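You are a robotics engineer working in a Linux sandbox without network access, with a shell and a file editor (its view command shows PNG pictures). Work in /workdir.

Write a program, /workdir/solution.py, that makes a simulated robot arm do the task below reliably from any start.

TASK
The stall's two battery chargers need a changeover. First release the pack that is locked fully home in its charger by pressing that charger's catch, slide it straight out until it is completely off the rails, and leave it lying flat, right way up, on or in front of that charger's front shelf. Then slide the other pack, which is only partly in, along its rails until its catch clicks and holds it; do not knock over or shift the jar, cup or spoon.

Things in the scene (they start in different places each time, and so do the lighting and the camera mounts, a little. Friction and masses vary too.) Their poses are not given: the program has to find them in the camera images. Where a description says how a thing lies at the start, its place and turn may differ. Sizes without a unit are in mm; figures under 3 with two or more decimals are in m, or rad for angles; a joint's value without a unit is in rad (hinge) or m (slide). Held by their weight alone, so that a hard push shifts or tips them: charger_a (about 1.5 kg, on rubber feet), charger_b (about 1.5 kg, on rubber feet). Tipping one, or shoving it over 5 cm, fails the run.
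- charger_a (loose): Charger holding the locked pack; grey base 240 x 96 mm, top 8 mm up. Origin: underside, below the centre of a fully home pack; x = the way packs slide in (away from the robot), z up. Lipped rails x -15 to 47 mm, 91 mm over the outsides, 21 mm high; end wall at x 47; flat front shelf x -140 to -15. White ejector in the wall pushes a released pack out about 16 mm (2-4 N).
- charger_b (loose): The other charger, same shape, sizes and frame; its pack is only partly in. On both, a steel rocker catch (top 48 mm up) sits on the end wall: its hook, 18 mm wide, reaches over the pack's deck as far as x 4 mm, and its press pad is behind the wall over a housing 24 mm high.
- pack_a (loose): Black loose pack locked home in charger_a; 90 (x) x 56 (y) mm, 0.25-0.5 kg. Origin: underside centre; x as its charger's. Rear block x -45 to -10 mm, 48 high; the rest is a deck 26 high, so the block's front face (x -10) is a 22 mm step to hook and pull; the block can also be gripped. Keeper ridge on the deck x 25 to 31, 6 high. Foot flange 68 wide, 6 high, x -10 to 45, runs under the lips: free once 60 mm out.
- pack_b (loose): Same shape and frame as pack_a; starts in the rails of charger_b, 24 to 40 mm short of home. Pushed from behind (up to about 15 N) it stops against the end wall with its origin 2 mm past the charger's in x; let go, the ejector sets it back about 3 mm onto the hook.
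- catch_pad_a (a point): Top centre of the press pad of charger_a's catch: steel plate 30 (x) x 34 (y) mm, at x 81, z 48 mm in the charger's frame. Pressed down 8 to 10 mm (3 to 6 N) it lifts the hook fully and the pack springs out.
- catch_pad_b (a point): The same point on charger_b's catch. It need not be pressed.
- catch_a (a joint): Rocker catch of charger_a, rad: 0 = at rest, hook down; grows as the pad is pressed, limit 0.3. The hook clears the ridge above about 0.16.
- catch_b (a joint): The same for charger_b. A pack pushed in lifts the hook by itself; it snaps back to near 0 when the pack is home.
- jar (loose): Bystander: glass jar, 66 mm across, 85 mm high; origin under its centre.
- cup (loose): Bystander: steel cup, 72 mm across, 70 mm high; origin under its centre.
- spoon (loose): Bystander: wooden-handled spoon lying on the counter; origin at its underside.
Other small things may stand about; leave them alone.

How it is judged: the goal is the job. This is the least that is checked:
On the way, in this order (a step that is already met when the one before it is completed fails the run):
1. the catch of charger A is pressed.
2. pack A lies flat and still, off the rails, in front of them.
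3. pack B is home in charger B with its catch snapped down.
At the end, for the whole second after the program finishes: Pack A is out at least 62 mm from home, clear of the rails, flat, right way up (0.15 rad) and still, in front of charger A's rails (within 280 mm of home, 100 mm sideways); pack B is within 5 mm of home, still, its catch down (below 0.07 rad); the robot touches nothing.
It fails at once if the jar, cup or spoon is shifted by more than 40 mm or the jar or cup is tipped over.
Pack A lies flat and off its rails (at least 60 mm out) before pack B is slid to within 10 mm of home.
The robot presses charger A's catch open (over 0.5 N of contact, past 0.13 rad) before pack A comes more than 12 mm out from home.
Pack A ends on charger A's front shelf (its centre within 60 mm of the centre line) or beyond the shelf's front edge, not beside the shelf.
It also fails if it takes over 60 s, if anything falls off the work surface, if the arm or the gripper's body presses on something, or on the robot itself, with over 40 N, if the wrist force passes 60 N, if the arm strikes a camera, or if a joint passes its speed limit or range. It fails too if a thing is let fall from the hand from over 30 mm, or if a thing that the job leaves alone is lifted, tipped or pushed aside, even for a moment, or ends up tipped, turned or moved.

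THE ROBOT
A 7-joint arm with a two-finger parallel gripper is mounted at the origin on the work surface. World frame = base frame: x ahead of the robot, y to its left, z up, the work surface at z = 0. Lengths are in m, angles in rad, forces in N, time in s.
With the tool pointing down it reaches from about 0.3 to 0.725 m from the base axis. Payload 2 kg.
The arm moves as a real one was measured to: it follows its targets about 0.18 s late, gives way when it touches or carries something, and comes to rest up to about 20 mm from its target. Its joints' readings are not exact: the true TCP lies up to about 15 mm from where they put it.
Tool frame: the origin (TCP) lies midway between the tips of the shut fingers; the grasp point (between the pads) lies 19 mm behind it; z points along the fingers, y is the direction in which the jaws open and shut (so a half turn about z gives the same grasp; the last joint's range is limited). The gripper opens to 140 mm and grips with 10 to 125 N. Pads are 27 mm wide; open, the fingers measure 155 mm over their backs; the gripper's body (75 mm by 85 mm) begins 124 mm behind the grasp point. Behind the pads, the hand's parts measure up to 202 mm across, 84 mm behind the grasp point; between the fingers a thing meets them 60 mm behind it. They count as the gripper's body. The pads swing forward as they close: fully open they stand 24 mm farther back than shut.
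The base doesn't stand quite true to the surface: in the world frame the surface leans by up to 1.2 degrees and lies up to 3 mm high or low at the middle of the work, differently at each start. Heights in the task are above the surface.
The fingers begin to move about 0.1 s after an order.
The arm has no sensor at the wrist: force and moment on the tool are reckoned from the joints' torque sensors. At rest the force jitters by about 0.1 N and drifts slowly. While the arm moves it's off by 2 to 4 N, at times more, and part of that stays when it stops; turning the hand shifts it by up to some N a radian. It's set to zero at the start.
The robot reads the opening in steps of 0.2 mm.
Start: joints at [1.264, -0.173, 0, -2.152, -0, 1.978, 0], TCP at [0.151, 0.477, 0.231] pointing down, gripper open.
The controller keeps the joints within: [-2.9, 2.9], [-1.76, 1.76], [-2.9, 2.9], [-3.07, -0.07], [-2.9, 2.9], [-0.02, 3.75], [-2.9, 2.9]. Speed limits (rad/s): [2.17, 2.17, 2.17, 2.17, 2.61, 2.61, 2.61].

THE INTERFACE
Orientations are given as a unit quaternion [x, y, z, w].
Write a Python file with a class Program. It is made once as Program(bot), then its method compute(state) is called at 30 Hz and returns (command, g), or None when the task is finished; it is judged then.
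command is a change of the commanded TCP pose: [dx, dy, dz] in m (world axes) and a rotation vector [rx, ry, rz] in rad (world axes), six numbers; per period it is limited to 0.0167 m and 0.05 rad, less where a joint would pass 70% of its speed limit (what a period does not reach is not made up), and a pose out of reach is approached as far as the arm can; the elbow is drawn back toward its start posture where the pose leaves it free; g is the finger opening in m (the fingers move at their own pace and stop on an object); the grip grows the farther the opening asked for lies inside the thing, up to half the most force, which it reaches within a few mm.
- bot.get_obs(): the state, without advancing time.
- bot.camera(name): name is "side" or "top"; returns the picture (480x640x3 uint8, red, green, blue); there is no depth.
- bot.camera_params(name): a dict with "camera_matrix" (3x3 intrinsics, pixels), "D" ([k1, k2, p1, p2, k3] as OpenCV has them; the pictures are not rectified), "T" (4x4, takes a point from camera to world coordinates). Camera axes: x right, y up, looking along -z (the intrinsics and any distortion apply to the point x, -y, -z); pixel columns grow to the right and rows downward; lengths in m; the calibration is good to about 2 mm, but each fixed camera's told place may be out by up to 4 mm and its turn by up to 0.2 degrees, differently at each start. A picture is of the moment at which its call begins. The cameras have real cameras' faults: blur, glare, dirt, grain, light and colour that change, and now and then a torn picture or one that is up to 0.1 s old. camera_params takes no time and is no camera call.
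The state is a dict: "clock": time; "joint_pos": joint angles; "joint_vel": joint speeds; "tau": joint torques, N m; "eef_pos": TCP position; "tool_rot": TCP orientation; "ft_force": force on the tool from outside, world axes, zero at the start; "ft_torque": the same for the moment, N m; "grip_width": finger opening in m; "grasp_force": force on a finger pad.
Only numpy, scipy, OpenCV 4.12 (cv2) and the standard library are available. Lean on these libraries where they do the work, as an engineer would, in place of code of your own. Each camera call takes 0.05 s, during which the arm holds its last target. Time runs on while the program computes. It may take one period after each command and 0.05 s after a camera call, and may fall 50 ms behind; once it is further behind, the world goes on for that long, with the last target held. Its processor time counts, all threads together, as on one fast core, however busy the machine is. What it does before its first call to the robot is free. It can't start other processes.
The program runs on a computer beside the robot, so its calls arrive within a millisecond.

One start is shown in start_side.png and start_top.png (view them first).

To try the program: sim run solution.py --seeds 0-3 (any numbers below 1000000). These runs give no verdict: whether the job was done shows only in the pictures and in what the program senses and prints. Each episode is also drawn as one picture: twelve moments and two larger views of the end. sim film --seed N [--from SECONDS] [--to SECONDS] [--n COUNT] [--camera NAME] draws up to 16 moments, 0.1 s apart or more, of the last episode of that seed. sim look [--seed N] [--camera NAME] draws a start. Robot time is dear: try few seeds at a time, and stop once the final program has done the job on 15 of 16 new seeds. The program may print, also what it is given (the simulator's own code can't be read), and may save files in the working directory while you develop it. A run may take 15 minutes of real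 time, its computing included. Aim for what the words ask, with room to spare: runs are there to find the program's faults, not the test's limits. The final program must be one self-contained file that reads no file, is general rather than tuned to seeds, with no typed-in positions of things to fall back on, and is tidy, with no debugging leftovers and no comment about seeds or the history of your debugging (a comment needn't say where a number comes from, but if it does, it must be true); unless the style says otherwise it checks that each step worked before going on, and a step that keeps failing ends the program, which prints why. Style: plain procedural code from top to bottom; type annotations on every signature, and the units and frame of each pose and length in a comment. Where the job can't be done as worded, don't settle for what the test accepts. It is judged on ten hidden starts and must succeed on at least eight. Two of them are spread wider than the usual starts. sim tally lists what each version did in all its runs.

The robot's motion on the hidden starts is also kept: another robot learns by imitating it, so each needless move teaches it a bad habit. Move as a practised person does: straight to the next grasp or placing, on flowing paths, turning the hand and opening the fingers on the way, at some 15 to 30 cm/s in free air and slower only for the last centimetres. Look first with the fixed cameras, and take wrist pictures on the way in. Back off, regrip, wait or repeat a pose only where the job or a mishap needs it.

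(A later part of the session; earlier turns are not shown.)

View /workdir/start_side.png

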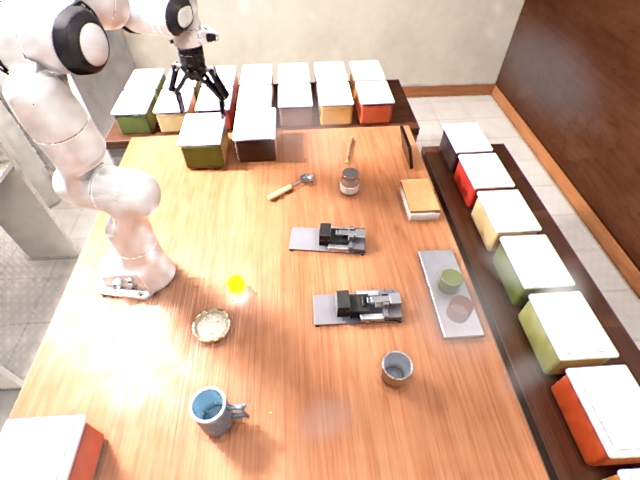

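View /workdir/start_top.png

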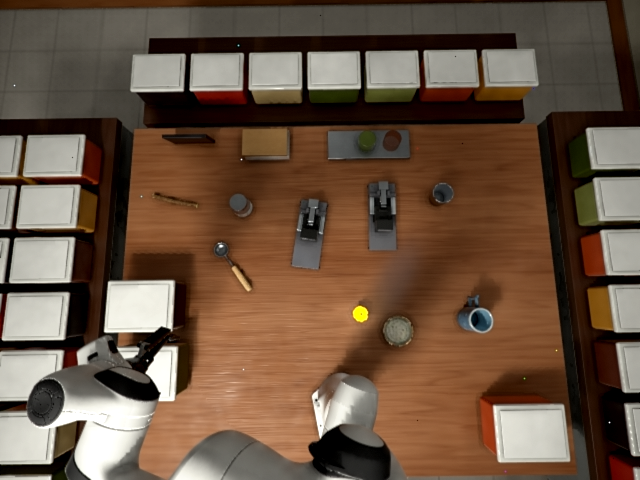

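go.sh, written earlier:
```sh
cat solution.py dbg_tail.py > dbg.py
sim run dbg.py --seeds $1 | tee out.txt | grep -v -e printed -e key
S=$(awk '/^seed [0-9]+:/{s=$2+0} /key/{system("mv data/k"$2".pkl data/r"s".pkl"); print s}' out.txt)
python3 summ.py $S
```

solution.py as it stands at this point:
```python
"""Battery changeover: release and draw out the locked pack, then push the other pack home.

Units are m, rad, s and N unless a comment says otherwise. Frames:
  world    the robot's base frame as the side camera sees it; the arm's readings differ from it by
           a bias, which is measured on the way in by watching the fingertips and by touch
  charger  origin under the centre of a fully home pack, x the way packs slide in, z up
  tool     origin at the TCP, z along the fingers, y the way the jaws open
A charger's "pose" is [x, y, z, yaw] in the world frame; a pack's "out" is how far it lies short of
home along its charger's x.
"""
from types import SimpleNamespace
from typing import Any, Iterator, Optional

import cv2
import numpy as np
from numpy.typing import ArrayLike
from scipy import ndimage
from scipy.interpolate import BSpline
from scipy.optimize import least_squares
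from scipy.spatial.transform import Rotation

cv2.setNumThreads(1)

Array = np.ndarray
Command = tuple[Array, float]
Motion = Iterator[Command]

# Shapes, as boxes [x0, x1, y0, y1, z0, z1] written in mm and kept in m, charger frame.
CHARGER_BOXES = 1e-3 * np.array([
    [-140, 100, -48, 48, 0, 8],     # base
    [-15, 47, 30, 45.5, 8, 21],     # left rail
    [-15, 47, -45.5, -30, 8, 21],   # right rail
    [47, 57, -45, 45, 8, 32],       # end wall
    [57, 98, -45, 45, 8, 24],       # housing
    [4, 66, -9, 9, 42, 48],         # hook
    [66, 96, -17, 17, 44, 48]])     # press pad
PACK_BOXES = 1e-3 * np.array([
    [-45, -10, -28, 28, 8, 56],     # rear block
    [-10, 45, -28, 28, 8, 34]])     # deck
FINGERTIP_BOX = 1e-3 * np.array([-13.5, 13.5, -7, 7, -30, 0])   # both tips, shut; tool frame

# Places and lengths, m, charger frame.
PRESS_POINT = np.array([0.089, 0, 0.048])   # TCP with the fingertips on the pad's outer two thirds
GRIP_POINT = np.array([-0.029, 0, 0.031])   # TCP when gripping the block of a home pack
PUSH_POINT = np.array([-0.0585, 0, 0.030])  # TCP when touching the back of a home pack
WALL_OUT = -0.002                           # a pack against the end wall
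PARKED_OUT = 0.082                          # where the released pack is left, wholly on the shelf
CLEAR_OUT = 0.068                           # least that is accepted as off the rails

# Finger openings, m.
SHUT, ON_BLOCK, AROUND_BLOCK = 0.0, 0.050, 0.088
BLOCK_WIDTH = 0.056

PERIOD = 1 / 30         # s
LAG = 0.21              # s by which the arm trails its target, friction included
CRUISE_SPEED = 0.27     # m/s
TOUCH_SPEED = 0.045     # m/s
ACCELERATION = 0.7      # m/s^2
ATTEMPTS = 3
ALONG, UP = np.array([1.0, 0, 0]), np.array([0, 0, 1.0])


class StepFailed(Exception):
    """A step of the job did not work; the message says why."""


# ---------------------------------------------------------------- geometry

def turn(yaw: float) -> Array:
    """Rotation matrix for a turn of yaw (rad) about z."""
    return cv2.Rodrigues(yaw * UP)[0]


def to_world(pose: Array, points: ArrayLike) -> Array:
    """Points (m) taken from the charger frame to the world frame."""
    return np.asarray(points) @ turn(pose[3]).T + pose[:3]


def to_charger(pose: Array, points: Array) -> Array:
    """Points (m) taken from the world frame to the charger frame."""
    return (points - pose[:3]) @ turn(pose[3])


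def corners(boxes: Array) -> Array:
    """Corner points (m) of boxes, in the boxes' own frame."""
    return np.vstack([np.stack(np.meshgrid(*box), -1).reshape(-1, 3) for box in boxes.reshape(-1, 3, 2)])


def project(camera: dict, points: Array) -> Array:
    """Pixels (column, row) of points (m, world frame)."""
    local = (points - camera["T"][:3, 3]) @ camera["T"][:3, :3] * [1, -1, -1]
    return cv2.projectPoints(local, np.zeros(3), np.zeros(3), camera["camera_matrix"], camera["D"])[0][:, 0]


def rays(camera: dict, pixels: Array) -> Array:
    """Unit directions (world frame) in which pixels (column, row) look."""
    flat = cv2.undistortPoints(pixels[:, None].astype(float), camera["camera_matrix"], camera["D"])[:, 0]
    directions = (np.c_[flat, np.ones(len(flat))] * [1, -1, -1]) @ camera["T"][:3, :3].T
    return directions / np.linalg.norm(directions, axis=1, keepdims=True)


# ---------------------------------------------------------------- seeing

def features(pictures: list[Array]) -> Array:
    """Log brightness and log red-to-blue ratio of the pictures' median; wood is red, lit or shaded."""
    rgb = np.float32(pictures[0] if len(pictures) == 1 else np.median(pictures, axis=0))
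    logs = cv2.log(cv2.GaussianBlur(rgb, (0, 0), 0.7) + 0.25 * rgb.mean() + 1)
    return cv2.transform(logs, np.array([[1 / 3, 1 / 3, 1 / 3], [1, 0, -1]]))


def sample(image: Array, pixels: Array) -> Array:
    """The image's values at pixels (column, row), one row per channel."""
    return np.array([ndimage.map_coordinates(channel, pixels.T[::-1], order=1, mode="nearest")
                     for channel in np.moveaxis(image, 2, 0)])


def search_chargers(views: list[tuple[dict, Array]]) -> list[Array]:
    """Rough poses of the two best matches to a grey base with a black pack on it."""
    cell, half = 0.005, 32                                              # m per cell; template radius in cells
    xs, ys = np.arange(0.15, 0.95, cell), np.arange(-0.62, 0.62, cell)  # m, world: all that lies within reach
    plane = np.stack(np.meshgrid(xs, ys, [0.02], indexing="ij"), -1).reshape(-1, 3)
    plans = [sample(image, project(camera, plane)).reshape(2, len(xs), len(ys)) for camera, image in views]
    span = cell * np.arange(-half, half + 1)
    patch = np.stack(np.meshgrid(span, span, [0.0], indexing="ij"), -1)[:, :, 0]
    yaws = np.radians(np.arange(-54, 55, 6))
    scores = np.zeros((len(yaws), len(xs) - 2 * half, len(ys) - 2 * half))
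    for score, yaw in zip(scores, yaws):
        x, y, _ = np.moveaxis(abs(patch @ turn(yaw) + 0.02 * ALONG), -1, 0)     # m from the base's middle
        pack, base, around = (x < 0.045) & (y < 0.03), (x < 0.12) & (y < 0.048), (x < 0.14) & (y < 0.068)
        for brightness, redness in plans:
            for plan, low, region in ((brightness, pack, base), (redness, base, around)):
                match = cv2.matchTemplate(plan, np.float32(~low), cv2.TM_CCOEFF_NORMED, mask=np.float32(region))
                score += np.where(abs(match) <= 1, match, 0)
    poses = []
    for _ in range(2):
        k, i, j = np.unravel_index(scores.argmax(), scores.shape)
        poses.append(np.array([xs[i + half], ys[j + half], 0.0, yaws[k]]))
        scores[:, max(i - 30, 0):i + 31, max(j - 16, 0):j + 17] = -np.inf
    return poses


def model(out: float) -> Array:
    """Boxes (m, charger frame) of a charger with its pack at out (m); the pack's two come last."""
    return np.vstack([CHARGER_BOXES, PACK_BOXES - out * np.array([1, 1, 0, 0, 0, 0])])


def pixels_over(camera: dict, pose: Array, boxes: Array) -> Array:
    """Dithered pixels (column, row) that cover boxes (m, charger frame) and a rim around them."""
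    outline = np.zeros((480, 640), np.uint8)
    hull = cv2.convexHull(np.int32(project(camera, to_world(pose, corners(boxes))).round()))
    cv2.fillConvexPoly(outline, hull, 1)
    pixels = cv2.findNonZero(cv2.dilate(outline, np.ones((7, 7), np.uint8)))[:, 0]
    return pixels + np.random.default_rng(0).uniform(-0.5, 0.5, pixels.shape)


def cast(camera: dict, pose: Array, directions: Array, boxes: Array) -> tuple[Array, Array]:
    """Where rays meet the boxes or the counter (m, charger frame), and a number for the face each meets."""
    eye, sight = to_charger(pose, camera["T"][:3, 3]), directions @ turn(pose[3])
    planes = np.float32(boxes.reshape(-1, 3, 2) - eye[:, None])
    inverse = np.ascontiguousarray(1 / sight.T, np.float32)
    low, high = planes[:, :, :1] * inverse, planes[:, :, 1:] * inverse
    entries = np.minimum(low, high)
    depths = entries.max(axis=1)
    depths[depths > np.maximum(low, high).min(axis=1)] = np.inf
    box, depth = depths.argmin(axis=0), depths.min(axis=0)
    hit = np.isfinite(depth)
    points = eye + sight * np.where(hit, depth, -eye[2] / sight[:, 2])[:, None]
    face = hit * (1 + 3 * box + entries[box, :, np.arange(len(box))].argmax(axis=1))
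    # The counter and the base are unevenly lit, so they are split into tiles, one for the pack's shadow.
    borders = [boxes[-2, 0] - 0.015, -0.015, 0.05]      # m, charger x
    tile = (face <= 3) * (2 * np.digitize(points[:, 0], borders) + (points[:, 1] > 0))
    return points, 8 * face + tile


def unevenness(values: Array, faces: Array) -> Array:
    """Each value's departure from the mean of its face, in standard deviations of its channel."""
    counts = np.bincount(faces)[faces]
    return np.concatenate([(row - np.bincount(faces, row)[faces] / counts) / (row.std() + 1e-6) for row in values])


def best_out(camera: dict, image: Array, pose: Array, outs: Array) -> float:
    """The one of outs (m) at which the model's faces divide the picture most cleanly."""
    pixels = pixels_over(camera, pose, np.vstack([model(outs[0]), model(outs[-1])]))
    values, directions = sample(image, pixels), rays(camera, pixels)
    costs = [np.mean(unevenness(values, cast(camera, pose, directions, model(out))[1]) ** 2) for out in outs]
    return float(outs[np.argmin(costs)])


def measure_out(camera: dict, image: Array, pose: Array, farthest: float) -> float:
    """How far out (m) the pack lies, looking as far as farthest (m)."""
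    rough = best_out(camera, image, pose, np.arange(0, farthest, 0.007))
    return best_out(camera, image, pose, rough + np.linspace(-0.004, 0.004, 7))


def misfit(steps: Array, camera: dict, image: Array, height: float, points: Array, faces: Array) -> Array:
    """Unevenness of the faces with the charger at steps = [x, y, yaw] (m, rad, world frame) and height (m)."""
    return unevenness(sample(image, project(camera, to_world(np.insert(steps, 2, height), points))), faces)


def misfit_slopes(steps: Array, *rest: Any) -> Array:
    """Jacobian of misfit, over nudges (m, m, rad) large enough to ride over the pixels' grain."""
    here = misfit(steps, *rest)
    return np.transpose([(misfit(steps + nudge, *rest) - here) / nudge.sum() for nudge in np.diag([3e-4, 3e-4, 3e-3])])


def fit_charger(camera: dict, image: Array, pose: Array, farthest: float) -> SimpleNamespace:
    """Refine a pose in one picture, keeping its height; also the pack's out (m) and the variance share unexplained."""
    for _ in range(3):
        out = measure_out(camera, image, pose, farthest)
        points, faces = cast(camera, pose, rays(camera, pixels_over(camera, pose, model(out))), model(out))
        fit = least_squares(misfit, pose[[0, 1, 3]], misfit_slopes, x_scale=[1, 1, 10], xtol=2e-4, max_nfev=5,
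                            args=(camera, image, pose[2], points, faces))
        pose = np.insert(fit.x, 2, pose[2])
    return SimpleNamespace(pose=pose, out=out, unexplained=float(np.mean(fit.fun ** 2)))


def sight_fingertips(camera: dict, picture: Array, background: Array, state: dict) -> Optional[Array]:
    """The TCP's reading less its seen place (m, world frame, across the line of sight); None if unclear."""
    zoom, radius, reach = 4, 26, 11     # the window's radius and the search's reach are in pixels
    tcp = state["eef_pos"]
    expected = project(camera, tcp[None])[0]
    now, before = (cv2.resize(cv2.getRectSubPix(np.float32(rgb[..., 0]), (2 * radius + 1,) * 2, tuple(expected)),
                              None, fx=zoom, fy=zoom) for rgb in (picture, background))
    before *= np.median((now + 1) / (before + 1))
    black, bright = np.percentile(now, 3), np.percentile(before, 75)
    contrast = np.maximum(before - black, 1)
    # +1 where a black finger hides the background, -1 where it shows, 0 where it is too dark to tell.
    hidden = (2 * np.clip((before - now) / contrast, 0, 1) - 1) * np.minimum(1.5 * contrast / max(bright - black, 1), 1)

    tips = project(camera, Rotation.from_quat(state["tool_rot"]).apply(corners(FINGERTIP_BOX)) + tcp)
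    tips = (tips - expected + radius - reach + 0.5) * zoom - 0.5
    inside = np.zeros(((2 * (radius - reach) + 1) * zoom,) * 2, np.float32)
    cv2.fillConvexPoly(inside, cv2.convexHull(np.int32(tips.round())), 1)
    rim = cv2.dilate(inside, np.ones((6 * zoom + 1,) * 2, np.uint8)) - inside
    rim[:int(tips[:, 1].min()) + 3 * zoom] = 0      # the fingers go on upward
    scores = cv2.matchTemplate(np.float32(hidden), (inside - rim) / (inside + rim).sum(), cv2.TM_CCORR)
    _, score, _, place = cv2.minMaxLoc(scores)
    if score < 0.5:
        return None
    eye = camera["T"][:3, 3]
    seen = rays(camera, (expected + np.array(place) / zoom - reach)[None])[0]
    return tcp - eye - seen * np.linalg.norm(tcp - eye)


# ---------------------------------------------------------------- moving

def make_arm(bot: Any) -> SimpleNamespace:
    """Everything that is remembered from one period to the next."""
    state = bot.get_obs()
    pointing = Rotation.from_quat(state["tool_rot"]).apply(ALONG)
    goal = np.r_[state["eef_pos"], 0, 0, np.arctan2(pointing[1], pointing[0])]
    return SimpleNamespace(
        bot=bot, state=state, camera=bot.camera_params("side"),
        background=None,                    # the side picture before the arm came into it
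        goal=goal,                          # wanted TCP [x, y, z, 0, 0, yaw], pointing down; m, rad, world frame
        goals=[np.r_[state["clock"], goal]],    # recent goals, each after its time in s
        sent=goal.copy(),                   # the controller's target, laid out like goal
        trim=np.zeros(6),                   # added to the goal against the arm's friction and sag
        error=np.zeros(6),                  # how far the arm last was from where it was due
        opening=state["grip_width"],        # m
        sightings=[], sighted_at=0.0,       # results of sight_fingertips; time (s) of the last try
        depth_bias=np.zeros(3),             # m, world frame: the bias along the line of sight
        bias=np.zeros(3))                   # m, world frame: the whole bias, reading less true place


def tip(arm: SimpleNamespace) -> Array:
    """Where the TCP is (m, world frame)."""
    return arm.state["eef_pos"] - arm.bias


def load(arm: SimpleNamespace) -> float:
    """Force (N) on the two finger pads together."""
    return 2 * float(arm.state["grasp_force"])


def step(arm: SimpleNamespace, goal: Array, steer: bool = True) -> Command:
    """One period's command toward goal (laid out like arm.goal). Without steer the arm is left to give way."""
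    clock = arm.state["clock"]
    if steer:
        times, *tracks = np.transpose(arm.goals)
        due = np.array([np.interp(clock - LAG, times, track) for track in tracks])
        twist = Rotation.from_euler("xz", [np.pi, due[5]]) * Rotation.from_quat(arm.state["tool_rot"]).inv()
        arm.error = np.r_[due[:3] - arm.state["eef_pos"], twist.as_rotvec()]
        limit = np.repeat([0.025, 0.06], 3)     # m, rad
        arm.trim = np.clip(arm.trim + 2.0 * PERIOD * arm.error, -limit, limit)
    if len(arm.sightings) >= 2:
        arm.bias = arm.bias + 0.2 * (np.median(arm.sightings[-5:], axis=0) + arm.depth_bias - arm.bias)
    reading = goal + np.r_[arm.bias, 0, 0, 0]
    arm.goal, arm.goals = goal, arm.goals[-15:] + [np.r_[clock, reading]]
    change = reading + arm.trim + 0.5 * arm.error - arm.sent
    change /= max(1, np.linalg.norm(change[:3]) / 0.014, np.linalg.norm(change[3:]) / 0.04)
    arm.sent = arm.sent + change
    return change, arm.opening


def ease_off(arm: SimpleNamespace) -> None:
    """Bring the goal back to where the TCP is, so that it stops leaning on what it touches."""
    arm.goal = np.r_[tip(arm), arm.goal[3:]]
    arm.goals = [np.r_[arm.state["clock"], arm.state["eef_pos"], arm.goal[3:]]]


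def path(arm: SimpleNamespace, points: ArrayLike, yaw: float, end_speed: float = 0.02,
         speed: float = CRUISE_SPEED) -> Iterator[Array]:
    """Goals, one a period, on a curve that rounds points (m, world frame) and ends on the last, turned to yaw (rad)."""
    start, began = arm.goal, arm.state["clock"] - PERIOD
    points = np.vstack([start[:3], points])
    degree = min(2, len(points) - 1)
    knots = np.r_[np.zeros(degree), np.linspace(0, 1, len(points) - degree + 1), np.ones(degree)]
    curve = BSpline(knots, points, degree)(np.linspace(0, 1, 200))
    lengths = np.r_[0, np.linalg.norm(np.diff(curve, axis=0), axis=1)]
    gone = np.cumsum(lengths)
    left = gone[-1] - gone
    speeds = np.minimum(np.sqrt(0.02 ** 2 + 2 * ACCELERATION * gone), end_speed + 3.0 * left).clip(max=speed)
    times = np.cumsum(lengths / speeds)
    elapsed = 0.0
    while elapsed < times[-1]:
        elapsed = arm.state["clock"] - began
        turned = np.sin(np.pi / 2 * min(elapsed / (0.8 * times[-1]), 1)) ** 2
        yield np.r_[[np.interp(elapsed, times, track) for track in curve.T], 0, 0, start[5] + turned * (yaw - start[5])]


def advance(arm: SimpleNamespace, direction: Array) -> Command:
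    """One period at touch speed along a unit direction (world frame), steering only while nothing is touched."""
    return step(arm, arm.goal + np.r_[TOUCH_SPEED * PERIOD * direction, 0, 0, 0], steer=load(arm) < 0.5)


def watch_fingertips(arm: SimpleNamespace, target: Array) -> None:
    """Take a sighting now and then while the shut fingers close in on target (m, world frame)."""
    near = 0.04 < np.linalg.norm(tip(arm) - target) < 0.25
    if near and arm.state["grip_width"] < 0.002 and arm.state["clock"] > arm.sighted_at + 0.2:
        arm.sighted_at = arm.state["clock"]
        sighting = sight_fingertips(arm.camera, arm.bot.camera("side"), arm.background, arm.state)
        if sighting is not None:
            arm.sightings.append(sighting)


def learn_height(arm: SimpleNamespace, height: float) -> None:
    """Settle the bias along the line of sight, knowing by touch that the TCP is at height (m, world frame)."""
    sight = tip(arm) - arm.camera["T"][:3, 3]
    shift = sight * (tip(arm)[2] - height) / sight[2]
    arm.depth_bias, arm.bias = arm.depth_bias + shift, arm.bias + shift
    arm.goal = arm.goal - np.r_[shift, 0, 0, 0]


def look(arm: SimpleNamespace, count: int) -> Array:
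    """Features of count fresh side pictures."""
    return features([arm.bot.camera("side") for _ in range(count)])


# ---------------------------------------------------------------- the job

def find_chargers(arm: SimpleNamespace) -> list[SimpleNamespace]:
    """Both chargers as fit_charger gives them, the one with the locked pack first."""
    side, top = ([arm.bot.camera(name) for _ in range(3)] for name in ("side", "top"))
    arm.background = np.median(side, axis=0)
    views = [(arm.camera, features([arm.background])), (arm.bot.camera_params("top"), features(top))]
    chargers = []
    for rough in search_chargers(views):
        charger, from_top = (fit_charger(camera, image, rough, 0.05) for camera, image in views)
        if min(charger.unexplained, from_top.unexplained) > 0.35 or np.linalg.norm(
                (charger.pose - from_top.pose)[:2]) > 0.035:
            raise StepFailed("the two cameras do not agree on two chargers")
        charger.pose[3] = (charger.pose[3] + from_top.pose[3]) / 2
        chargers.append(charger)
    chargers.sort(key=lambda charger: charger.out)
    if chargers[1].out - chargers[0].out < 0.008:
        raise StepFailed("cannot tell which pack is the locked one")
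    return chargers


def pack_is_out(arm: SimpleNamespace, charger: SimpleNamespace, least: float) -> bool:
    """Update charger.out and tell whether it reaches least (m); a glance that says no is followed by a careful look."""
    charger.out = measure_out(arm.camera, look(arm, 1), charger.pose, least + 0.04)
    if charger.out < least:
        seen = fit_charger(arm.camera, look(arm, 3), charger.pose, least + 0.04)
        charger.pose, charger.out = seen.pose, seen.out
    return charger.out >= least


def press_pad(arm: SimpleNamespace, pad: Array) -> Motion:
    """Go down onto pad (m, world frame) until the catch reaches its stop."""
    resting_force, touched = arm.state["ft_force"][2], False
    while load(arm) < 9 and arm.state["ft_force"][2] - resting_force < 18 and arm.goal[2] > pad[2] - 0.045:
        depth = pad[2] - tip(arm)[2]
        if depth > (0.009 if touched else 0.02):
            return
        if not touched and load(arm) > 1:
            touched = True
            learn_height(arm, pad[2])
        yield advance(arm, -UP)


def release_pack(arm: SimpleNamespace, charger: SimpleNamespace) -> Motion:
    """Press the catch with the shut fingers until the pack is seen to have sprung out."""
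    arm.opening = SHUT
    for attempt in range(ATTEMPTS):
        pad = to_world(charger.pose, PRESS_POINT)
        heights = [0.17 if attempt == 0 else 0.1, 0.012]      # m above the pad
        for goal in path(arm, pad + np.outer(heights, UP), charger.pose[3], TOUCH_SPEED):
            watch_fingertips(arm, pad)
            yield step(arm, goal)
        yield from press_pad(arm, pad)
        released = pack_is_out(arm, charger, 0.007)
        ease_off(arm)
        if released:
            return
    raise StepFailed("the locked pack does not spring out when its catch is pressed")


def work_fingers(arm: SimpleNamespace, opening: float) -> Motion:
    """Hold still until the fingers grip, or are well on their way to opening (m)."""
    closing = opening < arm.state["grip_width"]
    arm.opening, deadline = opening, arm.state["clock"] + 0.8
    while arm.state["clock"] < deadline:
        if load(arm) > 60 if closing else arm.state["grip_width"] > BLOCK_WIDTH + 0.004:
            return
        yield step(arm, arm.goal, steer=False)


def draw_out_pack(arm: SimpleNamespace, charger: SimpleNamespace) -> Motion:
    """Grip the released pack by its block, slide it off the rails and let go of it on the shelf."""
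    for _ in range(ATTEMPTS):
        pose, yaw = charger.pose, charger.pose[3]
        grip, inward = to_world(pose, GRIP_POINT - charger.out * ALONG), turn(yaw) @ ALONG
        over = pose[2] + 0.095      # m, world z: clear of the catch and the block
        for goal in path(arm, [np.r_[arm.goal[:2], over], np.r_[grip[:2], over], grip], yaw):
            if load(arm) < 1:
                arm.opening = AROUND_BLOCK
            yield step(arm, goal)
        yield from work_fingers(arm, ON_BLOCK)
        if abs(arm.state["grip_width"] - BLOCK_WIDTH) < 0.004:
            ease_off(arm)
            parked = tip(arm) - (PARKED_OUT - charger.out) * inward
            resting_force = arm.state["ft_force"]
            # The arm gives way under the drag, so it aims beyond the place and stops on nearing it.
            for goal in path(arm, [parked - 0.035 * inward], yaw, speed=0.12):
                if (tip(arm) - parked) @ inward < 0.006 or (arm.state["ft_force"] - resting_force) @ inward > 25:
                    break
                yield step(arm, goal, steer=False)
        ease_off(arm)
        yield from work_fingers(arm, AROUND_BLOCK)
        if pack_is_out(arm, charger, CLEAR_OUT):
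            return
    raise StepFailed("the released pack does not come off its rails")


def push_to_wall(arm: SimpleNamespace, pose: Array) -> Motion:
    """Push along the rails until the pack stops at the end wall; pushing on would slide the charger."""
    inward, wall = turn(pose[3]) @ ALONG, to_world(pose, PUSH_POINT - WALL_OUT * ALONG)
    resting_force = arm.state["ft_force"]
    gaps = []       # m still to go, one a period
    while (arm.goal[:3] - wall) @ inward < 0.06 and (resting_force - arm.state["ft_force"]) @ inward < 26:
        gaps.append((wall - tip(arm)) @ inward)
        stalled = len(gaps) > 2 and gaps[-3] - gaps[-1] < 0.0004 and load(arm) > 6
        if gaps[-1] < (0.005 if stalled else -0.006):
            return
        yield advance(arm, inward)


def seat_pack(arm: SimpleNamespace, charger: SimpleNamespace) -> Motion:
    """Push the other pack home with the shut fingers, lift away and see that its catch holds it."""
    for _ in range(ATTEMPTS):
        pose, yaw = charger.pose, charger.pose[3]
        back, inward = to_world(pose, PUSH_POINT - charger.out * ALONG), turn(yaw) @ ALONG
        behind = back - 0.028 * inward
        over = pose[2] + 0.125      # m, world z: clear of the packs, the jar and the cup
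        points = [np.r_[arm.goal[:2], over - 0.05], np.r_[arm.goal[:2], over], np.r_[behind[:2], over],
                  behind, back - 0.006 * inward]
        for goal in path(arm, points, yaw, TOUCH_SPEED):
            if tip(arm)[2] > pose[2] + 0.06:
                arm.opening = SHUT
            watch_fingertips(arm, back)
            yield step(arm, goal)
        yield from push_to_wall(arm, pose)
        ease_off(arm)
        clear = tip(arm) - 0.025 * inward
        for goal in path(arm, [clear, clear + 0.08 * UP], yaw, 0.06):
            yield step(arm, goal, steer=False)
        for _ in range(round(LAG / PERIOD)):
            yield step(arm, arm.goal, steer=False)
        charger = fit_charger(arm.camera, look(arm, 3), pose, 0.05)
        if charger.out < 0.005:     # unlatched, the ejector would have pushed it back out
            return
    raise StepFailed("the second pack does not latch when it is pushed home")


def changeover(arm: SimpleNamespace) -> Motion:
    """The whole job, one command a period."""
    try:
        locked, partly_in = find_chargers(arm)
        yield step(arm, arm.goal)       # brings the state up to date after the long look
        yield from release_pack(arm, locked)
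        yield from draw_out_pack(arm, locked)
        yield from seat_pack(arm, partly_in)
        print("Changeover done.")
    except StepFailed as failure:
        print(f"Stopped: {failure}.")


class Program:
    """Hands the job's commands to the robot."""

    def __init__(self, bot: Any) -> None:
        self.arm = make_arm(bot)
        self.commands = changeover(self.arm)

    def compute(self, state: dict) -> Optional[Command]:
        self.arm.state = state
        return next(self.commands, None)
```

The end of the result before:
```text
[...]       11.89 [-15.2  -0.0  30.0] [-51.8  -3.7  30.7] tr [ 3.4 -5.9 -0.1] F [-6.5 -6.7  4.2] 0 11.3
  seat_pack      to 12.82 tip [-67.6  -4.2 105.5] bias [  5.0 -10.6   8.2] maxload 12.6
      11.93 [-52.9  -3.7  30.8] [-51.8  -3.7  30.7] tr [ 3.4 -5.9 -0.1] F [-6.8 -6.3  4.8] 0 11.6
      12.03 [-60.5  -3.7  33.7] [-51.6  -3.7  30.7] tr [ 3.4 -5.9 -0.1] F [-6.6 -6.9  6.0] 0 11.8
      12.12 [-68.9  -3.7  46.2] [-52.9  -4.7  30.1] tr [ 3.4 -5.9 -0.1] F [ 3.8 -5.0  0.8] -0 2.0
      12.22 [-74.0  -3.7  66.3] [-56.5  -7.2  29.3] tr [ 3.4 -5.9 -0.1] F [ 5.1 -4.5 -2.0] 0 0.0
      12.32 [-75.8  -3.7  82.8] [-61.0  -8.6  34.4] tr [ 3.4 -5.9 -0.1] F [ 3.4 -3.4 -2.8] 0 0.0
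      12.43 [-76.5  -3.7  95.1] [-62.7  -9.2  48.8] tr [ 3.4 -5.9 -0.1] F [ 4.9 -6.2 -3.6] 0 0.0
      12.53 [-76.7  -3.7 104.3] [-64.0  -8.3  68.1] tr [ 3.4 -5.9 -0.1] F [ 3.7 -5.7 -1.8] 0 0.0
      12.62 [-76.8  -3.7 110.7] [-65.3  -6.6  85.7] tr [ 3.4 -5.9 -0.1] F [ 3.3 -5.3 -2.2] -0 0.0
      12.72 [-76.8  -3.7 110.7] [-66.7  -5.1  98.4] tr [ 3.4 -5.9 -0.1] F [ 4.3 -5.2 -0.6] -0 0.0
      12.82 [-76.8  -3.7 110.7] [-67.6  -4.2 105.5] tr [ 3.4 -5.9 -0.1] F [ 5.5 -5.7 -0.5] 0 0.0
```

```bash
cd /workdir; cat > ed.py <<'E'
s=open('solution.py').read()
def rep(a,b):
    global s
    assert s.count(a)==1,(a,s.count(a)); s=s.replace(a,b)
def between(a,b,new):
    global s
    i=s.index(a);j=s.index(b,i);s=s[:i]+new+s[j:]
def save(): open('solution.py','w').write(s)
E
python3 - <<'E'
from ed import *
rep('[-0.0585, 0, 0.030]','[-0.0565, 0, 0.035]')
rep('WALL_OUT = -0.002                           # a pack against the end wall','WALL_OUT = -0.003                           # a pack against the end wall, the fingers\' give included')
between('def advance(','def watch_fingertips','''def advance(arm: SimpleNamespace, velocity: Array) -> Command:
    """One period at a velocity (m/s, world frame), steering only while nothing is touched."""
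    return step(arm, arm.goal + np.r_[PERIOD * velocity, 0, 0, 0], steer=load(arm) < TOUCH_FORCE)


''')
rep('ATTEMPTS = 3\n','TOUCH_FORCE = 0.5       # N on the finger pads\nATTEMPTS = 3\n')
rep('advance(arm, -UP)','advance(arm, -TOUCH_SPEED * UP)')
rep('not touched and load(arm) > 1:','not touched and load(arm) > TOUCH_FORCE:')
rep('if load(arm) < 1:','if load(arm) < TOUCH_FORCE:')
rep(''', end_speed: float = 0.02,
         speed: float = CRUISE_SPEED)''',', end_speed: float)')
rep('.clip(max=speed)','.clip(max=CRUISE_SPEED)')
rep('grip], yaw):','grip], yaw, 0.02):')
between('        if abs(arm.state["grip_width"] - BLOCK','        ease_off(arm)\n        yield from work_fingers(arm, AROUND','''        if abs(arm.state["grip_width"] - BLOCK_WIDTH) < 0.008:
            ease_off(arm)
            yield from pull(arm, -inward, PARKED_OUT - charger.out)
''')
rep('def draw_out_pack(','''def pull(arm: SimpleNamespace, outward: Array, distance: float) -> Motion:
    """Drag the gripped pack by distance (m) along outward (unit, world frame), slowing toward the end."""
    end, resting_force = tip(arm) + distance * outward, arm.state["ft_force"]
    while (arm.goal[:3] - end) @ outward < 0.06 and (resting_force - arm.state["ft_force"]) @ outward < 25:
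        left = (end - tip(arm)) @ outward - 0.005       # m, less what the arm coasts
        if left < 0:
            return
        yield advance(arm, min(0.015 + 2.0 * left, 0.13) * outward)


def draw_out_pack(''')
between('def push_to_wall(','def seat_pack','''def push_to_wall(arm: SimpleNamespace, back: Array, inward: Array, distance: float) -> Motion:
    """Meet the pack at back (m, world frame) and push it along inward (unit, world frame) to the end wall,
    about distance (m) on. Stop there at once: pushing on would slide the charger."""
    resting_force, touched = arm.state["ft_force"], False
    gone = []       # m past back, one a period
    while (arm.goal[:3] - tip(arm)) @ inward < 0.075 and (resting_force - arm.state["ft_force"]) @ inward < 26:
        gone.append((tip(arm) - back) @ inward)
        if not touched and load(arm) > TOUCH_FORCE:
            touched = True
            distance += np.clip(gone[-1], -0.005, 0.005)
        stalled = len(gone) > 2 and gone[-1] - gone[-3] < 0.0005 and load(arm) > 6
        if distance - gone[-1] < (0.007 if stalled else -0.009):
            return
        yield advance(arm, TOUCH_SPEED * inward)


''')
rep('push_to_wall(arm, pose)','push_to_wall(arm, back, inward, charger.out - WALL_OUT)')
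rep('over - 0.05]','over - 0.08]')
save()
E
cat >> summ.py <<'E'
        if tag=='push_to_wall':
            x=np.array([to_charger(C,l[1]['eef_pos']-l[4]) for l in g])*1e3;L=np.array([2*l[1]['grasp_force'] for l in g])
            print('      touch',x[np.argmax(L>.5)],'minz',x[:,2].min().round(1),'x',x[-7:,0],'load',L[-7:])
E
bash go.sh 2-5
```

```text
seed 2: ran (13.53 s, 1.07 s of it while the program computed)
  peaks (forces smoothed over 0.04 s; joint_speed as a share of its limit): {'wrist_N': 14.08, 'joint_speed': 0.56}
    Changeover done.
seed 3: ran (14.45 s, 0.95 s of it while the program computed)
  peaks (forces smoothed over 0.04 s; joint_speed as a share of its limit): {'wrist_N': 15.46, 'joint_speed': 0.53}
    Changeover done.
seed 4: ran (14.02 s, 1.06 s of it while the program computed)
  peaks (forces smoothed over 0.04 s; joint_speed as a share of its limit): {'wrist_N': 14.19, 'joint_speed': 0.59}
    Changeover done.
seed 5: ran (14.92 s, 0.83 s of it while the program computed)
  peaks (forces smoothed over 0.04 s; joint_speed as a share of its limit): {'wrist_N': 12.43, 'joint_speed': 0.66}
    Changeover done.
seed 2 drawn, picture: /workdir/pics/film_13_2.png
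seed 3 drawn, picture: /workdir/pics/film_13_3.png
seed 4 drawn, picture: /workdir/pics/film_13_4.png
seed 5 drawn, picture: /workdir/pics/film_13_5.png
4 run
== seed 2
  A [ 566.3  172.2    0.0 -278.3] 4.0 0.21 B [ 564.8  -45.2    0.0 -307.1] 25.3 0.18
  sight  [5 2 2] [5 1 2] [3 0 1] [5 0 1] [5 0 2]
  4.8 out 16.7 True
  7.6 out 82.7 True
  sight  [ 3 -5 -5] - [ 4 -1 -1] [ 4 -1 -1]
  11.9 fit [ 1.2  0.2  0.0 -3.3] out -1.3 u 0.17
  changeover     to  0.00 tip [-483.0  177.8  229.6] bias [0.0 0.0 0.0] maxload 0.0
  release_pack   to  4.10 tip [92.5 -0.4 64.7] bias [4.6 0.6 1.5] maxload 0.0
  press_pad      to  4.77 tip [94.2 12.7 39.7] bias [ 2.9 -7.0  9.0] maxload 5.1
  draw_out_pack  to  6.32 tip [-50.4  -2.3  38.5] bias [ 2.9 -7.0  9.0] maxload 13.0
  work_fingers   to  6.58 tip [-50.3  -1.8  30.8] bias [ 2.9 -7.0  9.0] maxload 3.0
  pull           to  7.42 tip [-109.5    2.7   31.0] bias [ 2.9 -7.0  9.0] maxload 129.0
  work_fingers   to  7.58 tip [-117.3    2.4   30.8] bias [ 2.9 -7.0  9.0] maxload 128.5
  seat_pack      to  9.43 tip [-108.3   -5.5   35.1] bias [ 2.5 -7.9  7.3] maxload 0.0
  push_to_wall   to 10.97 tip [-55.8  -2.5  37.1] bias [ 2.5 -8.1  6.9] maxload 13.0
      touch [-85.2  -1.4  33.5] minz 28.8 x [-63.7 -62.1 -60.4 -58.9 -57.2 -55.8 -55.8] load [ 9.3  8.8  9.5  9.3  7.3 13.0 11.5]
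  seat_pack      to 11.90 tip [-72.4   3.4 114.2] bias [ 2.5 -8.1  6.9] maxload 13.0
== seed 3
  A [ 498.4 -111.5    0.0   57.5] 1.3 0.16 B [ 479.3  211.4    0.0 -229.3] 29.3 0.17
  sight  [  4 -13 -14] [5 1 2] [7 2 3] [6 0 1] [6 0 1]
  5.2 out 19.7 True
  8.0 out 86.7 True
  sight  [5 2 1] [6 2 2] [6 3 2] [6 5 5] [6 4 4] [7 4 5]
  12.9 fit [0.5 0.2 0.0 0.5] out 1.3 u 0.16
  changeover     to  0.00 tip [-313.4  606.3  229.6] bias [0.0 0.0 0.0] maxload 0.0
  release_pack   to  4.50 tip [91.1 -2.0 63.7] bias [5.6 0.4 1.3] maxload 0.0
  press_pad      to  5.20 tip [95.9 -0.3 40.4] bias [ 5.1 -2.0  4.8] maxload 4.8
  draw_out_pack  to  6.75 tip [-53.6   1.1  37.7] bias [ 5.1 -2.0  4.8] maxload 13.2
  work_fingers   to  7.02 tip [-53.5   1.0  30.8] bias [ 5.1 -2.0  4.8] maxload 5.7
  pull           to  7.82 tip [-108.7    0.3   29.8] bias [ 5.1 -2.0  4.8] maxload 128.8
  work_fingers   to  7.98 tip [-117.4    0.7   29.5] bias [ 5.1 -2.0  4.8] maxload 127.2
  seat_pack      to 10.33 tip [-108.6   -0.4   30.0] bias [5.5 1.3 7.2] maxload 0.0
  push_to_wall   to 11.93 tip [-57.5   2.3  36.7] bias [5.6 1.7 7.8] maxload 14.8
      touch [-89.5   1.8  33.8] minz 28.4 x [-65.0 -63.4 -61.8 -60.3 -58.2 -57.5 -57.5] load [ 9.3  9.7  9.8  7.8 14.8 14.4 12.1]
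  seat_pack      to 12.87 tip [-73.0   8.4 112.5] bias [5.6 1.7 7.8] maxload 14.1
== seed 4
  A [ 592.9  202.6    0.0 -300.1] 2.7 0.12 B [ 506.6 -122.2    0.0 -231.2] 25.3 0.16
  sight  [10  2  3] [10  2  3] [11  1  3] [10  1  3] [11  2  4]
  4.9 out 15.3 True
  7.7 out 86.7 True
  sight  - [10  2  1] [10  1  1] [10  1  0] [ 9  0 -1] [10  0 -1]
  12.4 fit [ 0.6 -0.5  0.0 -5.5] out 0.0 u 0.14
  changeover     to  0.00 tip [-503.2  130.3  229.6] bias [0.0 0.0 0.0] maxload 0.0
  release_pack   to  4.15 tip [92.1  0.7 63.8] bias [10.1  1.6  3.1] maxload 0.0
  press_pad      to  4.88 tip [93.2 11.4 40.1] bias [ 9.1 -3.9  8.4] maxload 5.5
  draw_out_pack  to  6.40 tip [-49.3  -3.4  39.6] bias [ 9.1 -3.9  8.4] maxload 12.4
  work_fingers   to  6.67 tip [-49.3   0.9  32.5] bias [ 9.1 -3.9  8.4] maxload 8.1
  pull           to  7.50 tip [-109.7    7.4   33.6] bias [ 9.1 -3.9  8.4] maxload 128.1
  work_fingers   to  7.67 tip [-117.9    7.7   33.5] bias [ 9.1 -3.9  8.4] maxload 126.7
  seat_pack      to  9.98 tip [-109.1   -4.1   36.7] bias [ 8.5 -4.4  5.5] maxload 0.0
  push_to_wall   to 11.48 tip [-55.1  -1.3  35.6] bias [ 8.4 -4.5  5.2] maxload 13.7
      touch [-79.8  -0.8  35.0] minz 29.5 x [-64.0 -62.4 -60.7 -59.2 -57.7 -55.7 -55.1] load [ 9.3  8.3  9.0  9.1  7.2 12.8 13.7]
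  seat_pack      to 12.42 tip [-72.1   1.8 111.3] bias [ 8.4 -4.5  5.2] maxload 12.8
== seed 5
  A [ 589.3 -184.3    0.0 -156.9] -1.3 0.14 B [ 524.2  144.6    0.0 -307.8] 19.7 0.19
  sight  [  3 -17 -16] [ 7 -2 -1] [ 6 -1  0] [ 6 -2  0]
  5.6 out 12.7 True
  8.4 out 91.0 True
  sight  [ 7 -1 -1] [ 8 -1 -1] [8 0 0] [8 0 0] [9 0 0] [10  1  1]
  13.3 fit [13.3 -4.5  0.0 -5.0] out -4.0 u 0.17
  changeover     to  0.00 tip [-536.3  583.5  229.6] bias [0.0 0.0 0.0] maxload 0.0
  release_pack   to  4.76 tip [90.9  0.3 62.2] bias [ 6.0 -1.9 -0.3] maxload 0.0
  press_pad      to  5.53 tip [96.3  3.4 40.0] bias [ 5.1 -3.9  3.3] maxload 5.4
  draw_out_pack  to  7.04 tip [-48.1   2.3  39.4] bias [ 5.1 -3.9  3.3] maxload 12.1
  work_fingers   to  7.31 tip [-48.0   1.7  31.3] bias [ 5.1 -3.9  3.3] maxload 0.0
  pull           to  8.18 tip [-111.8   -0.5   31.1] bias [ 5.1 -3.9  3.3] maxload 128.3
  work_fingers   to  8.34 tip [-119.5    0.1   31.0] bias [ 5.1 -3.9  3.3] maxload 127.9
  seat_pack      to 10.66 tip [-101.7   -3.6   29.5] bias [ 7.4 -2.1  3.3] maxload 0.0
  push_to_wall   to 12.32 tip [-46.7   1.1  37.0] bias [ 7.5 -1.9  3.4] maxload 12.2
      touch [-77.4   1.8  35.9] minz 26.7 x [-52.3 -51.7 -51.0 -50.1 -49.1 -48.0 -46.7] load [10.3 11.0 10.6 10.8 10.7 10.6 10.7]
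  seat_pack      to 13.26 tip [-60.9   3.7 113.4] bias [ 7.5 -1.9  3.4] maxload 10.6
```

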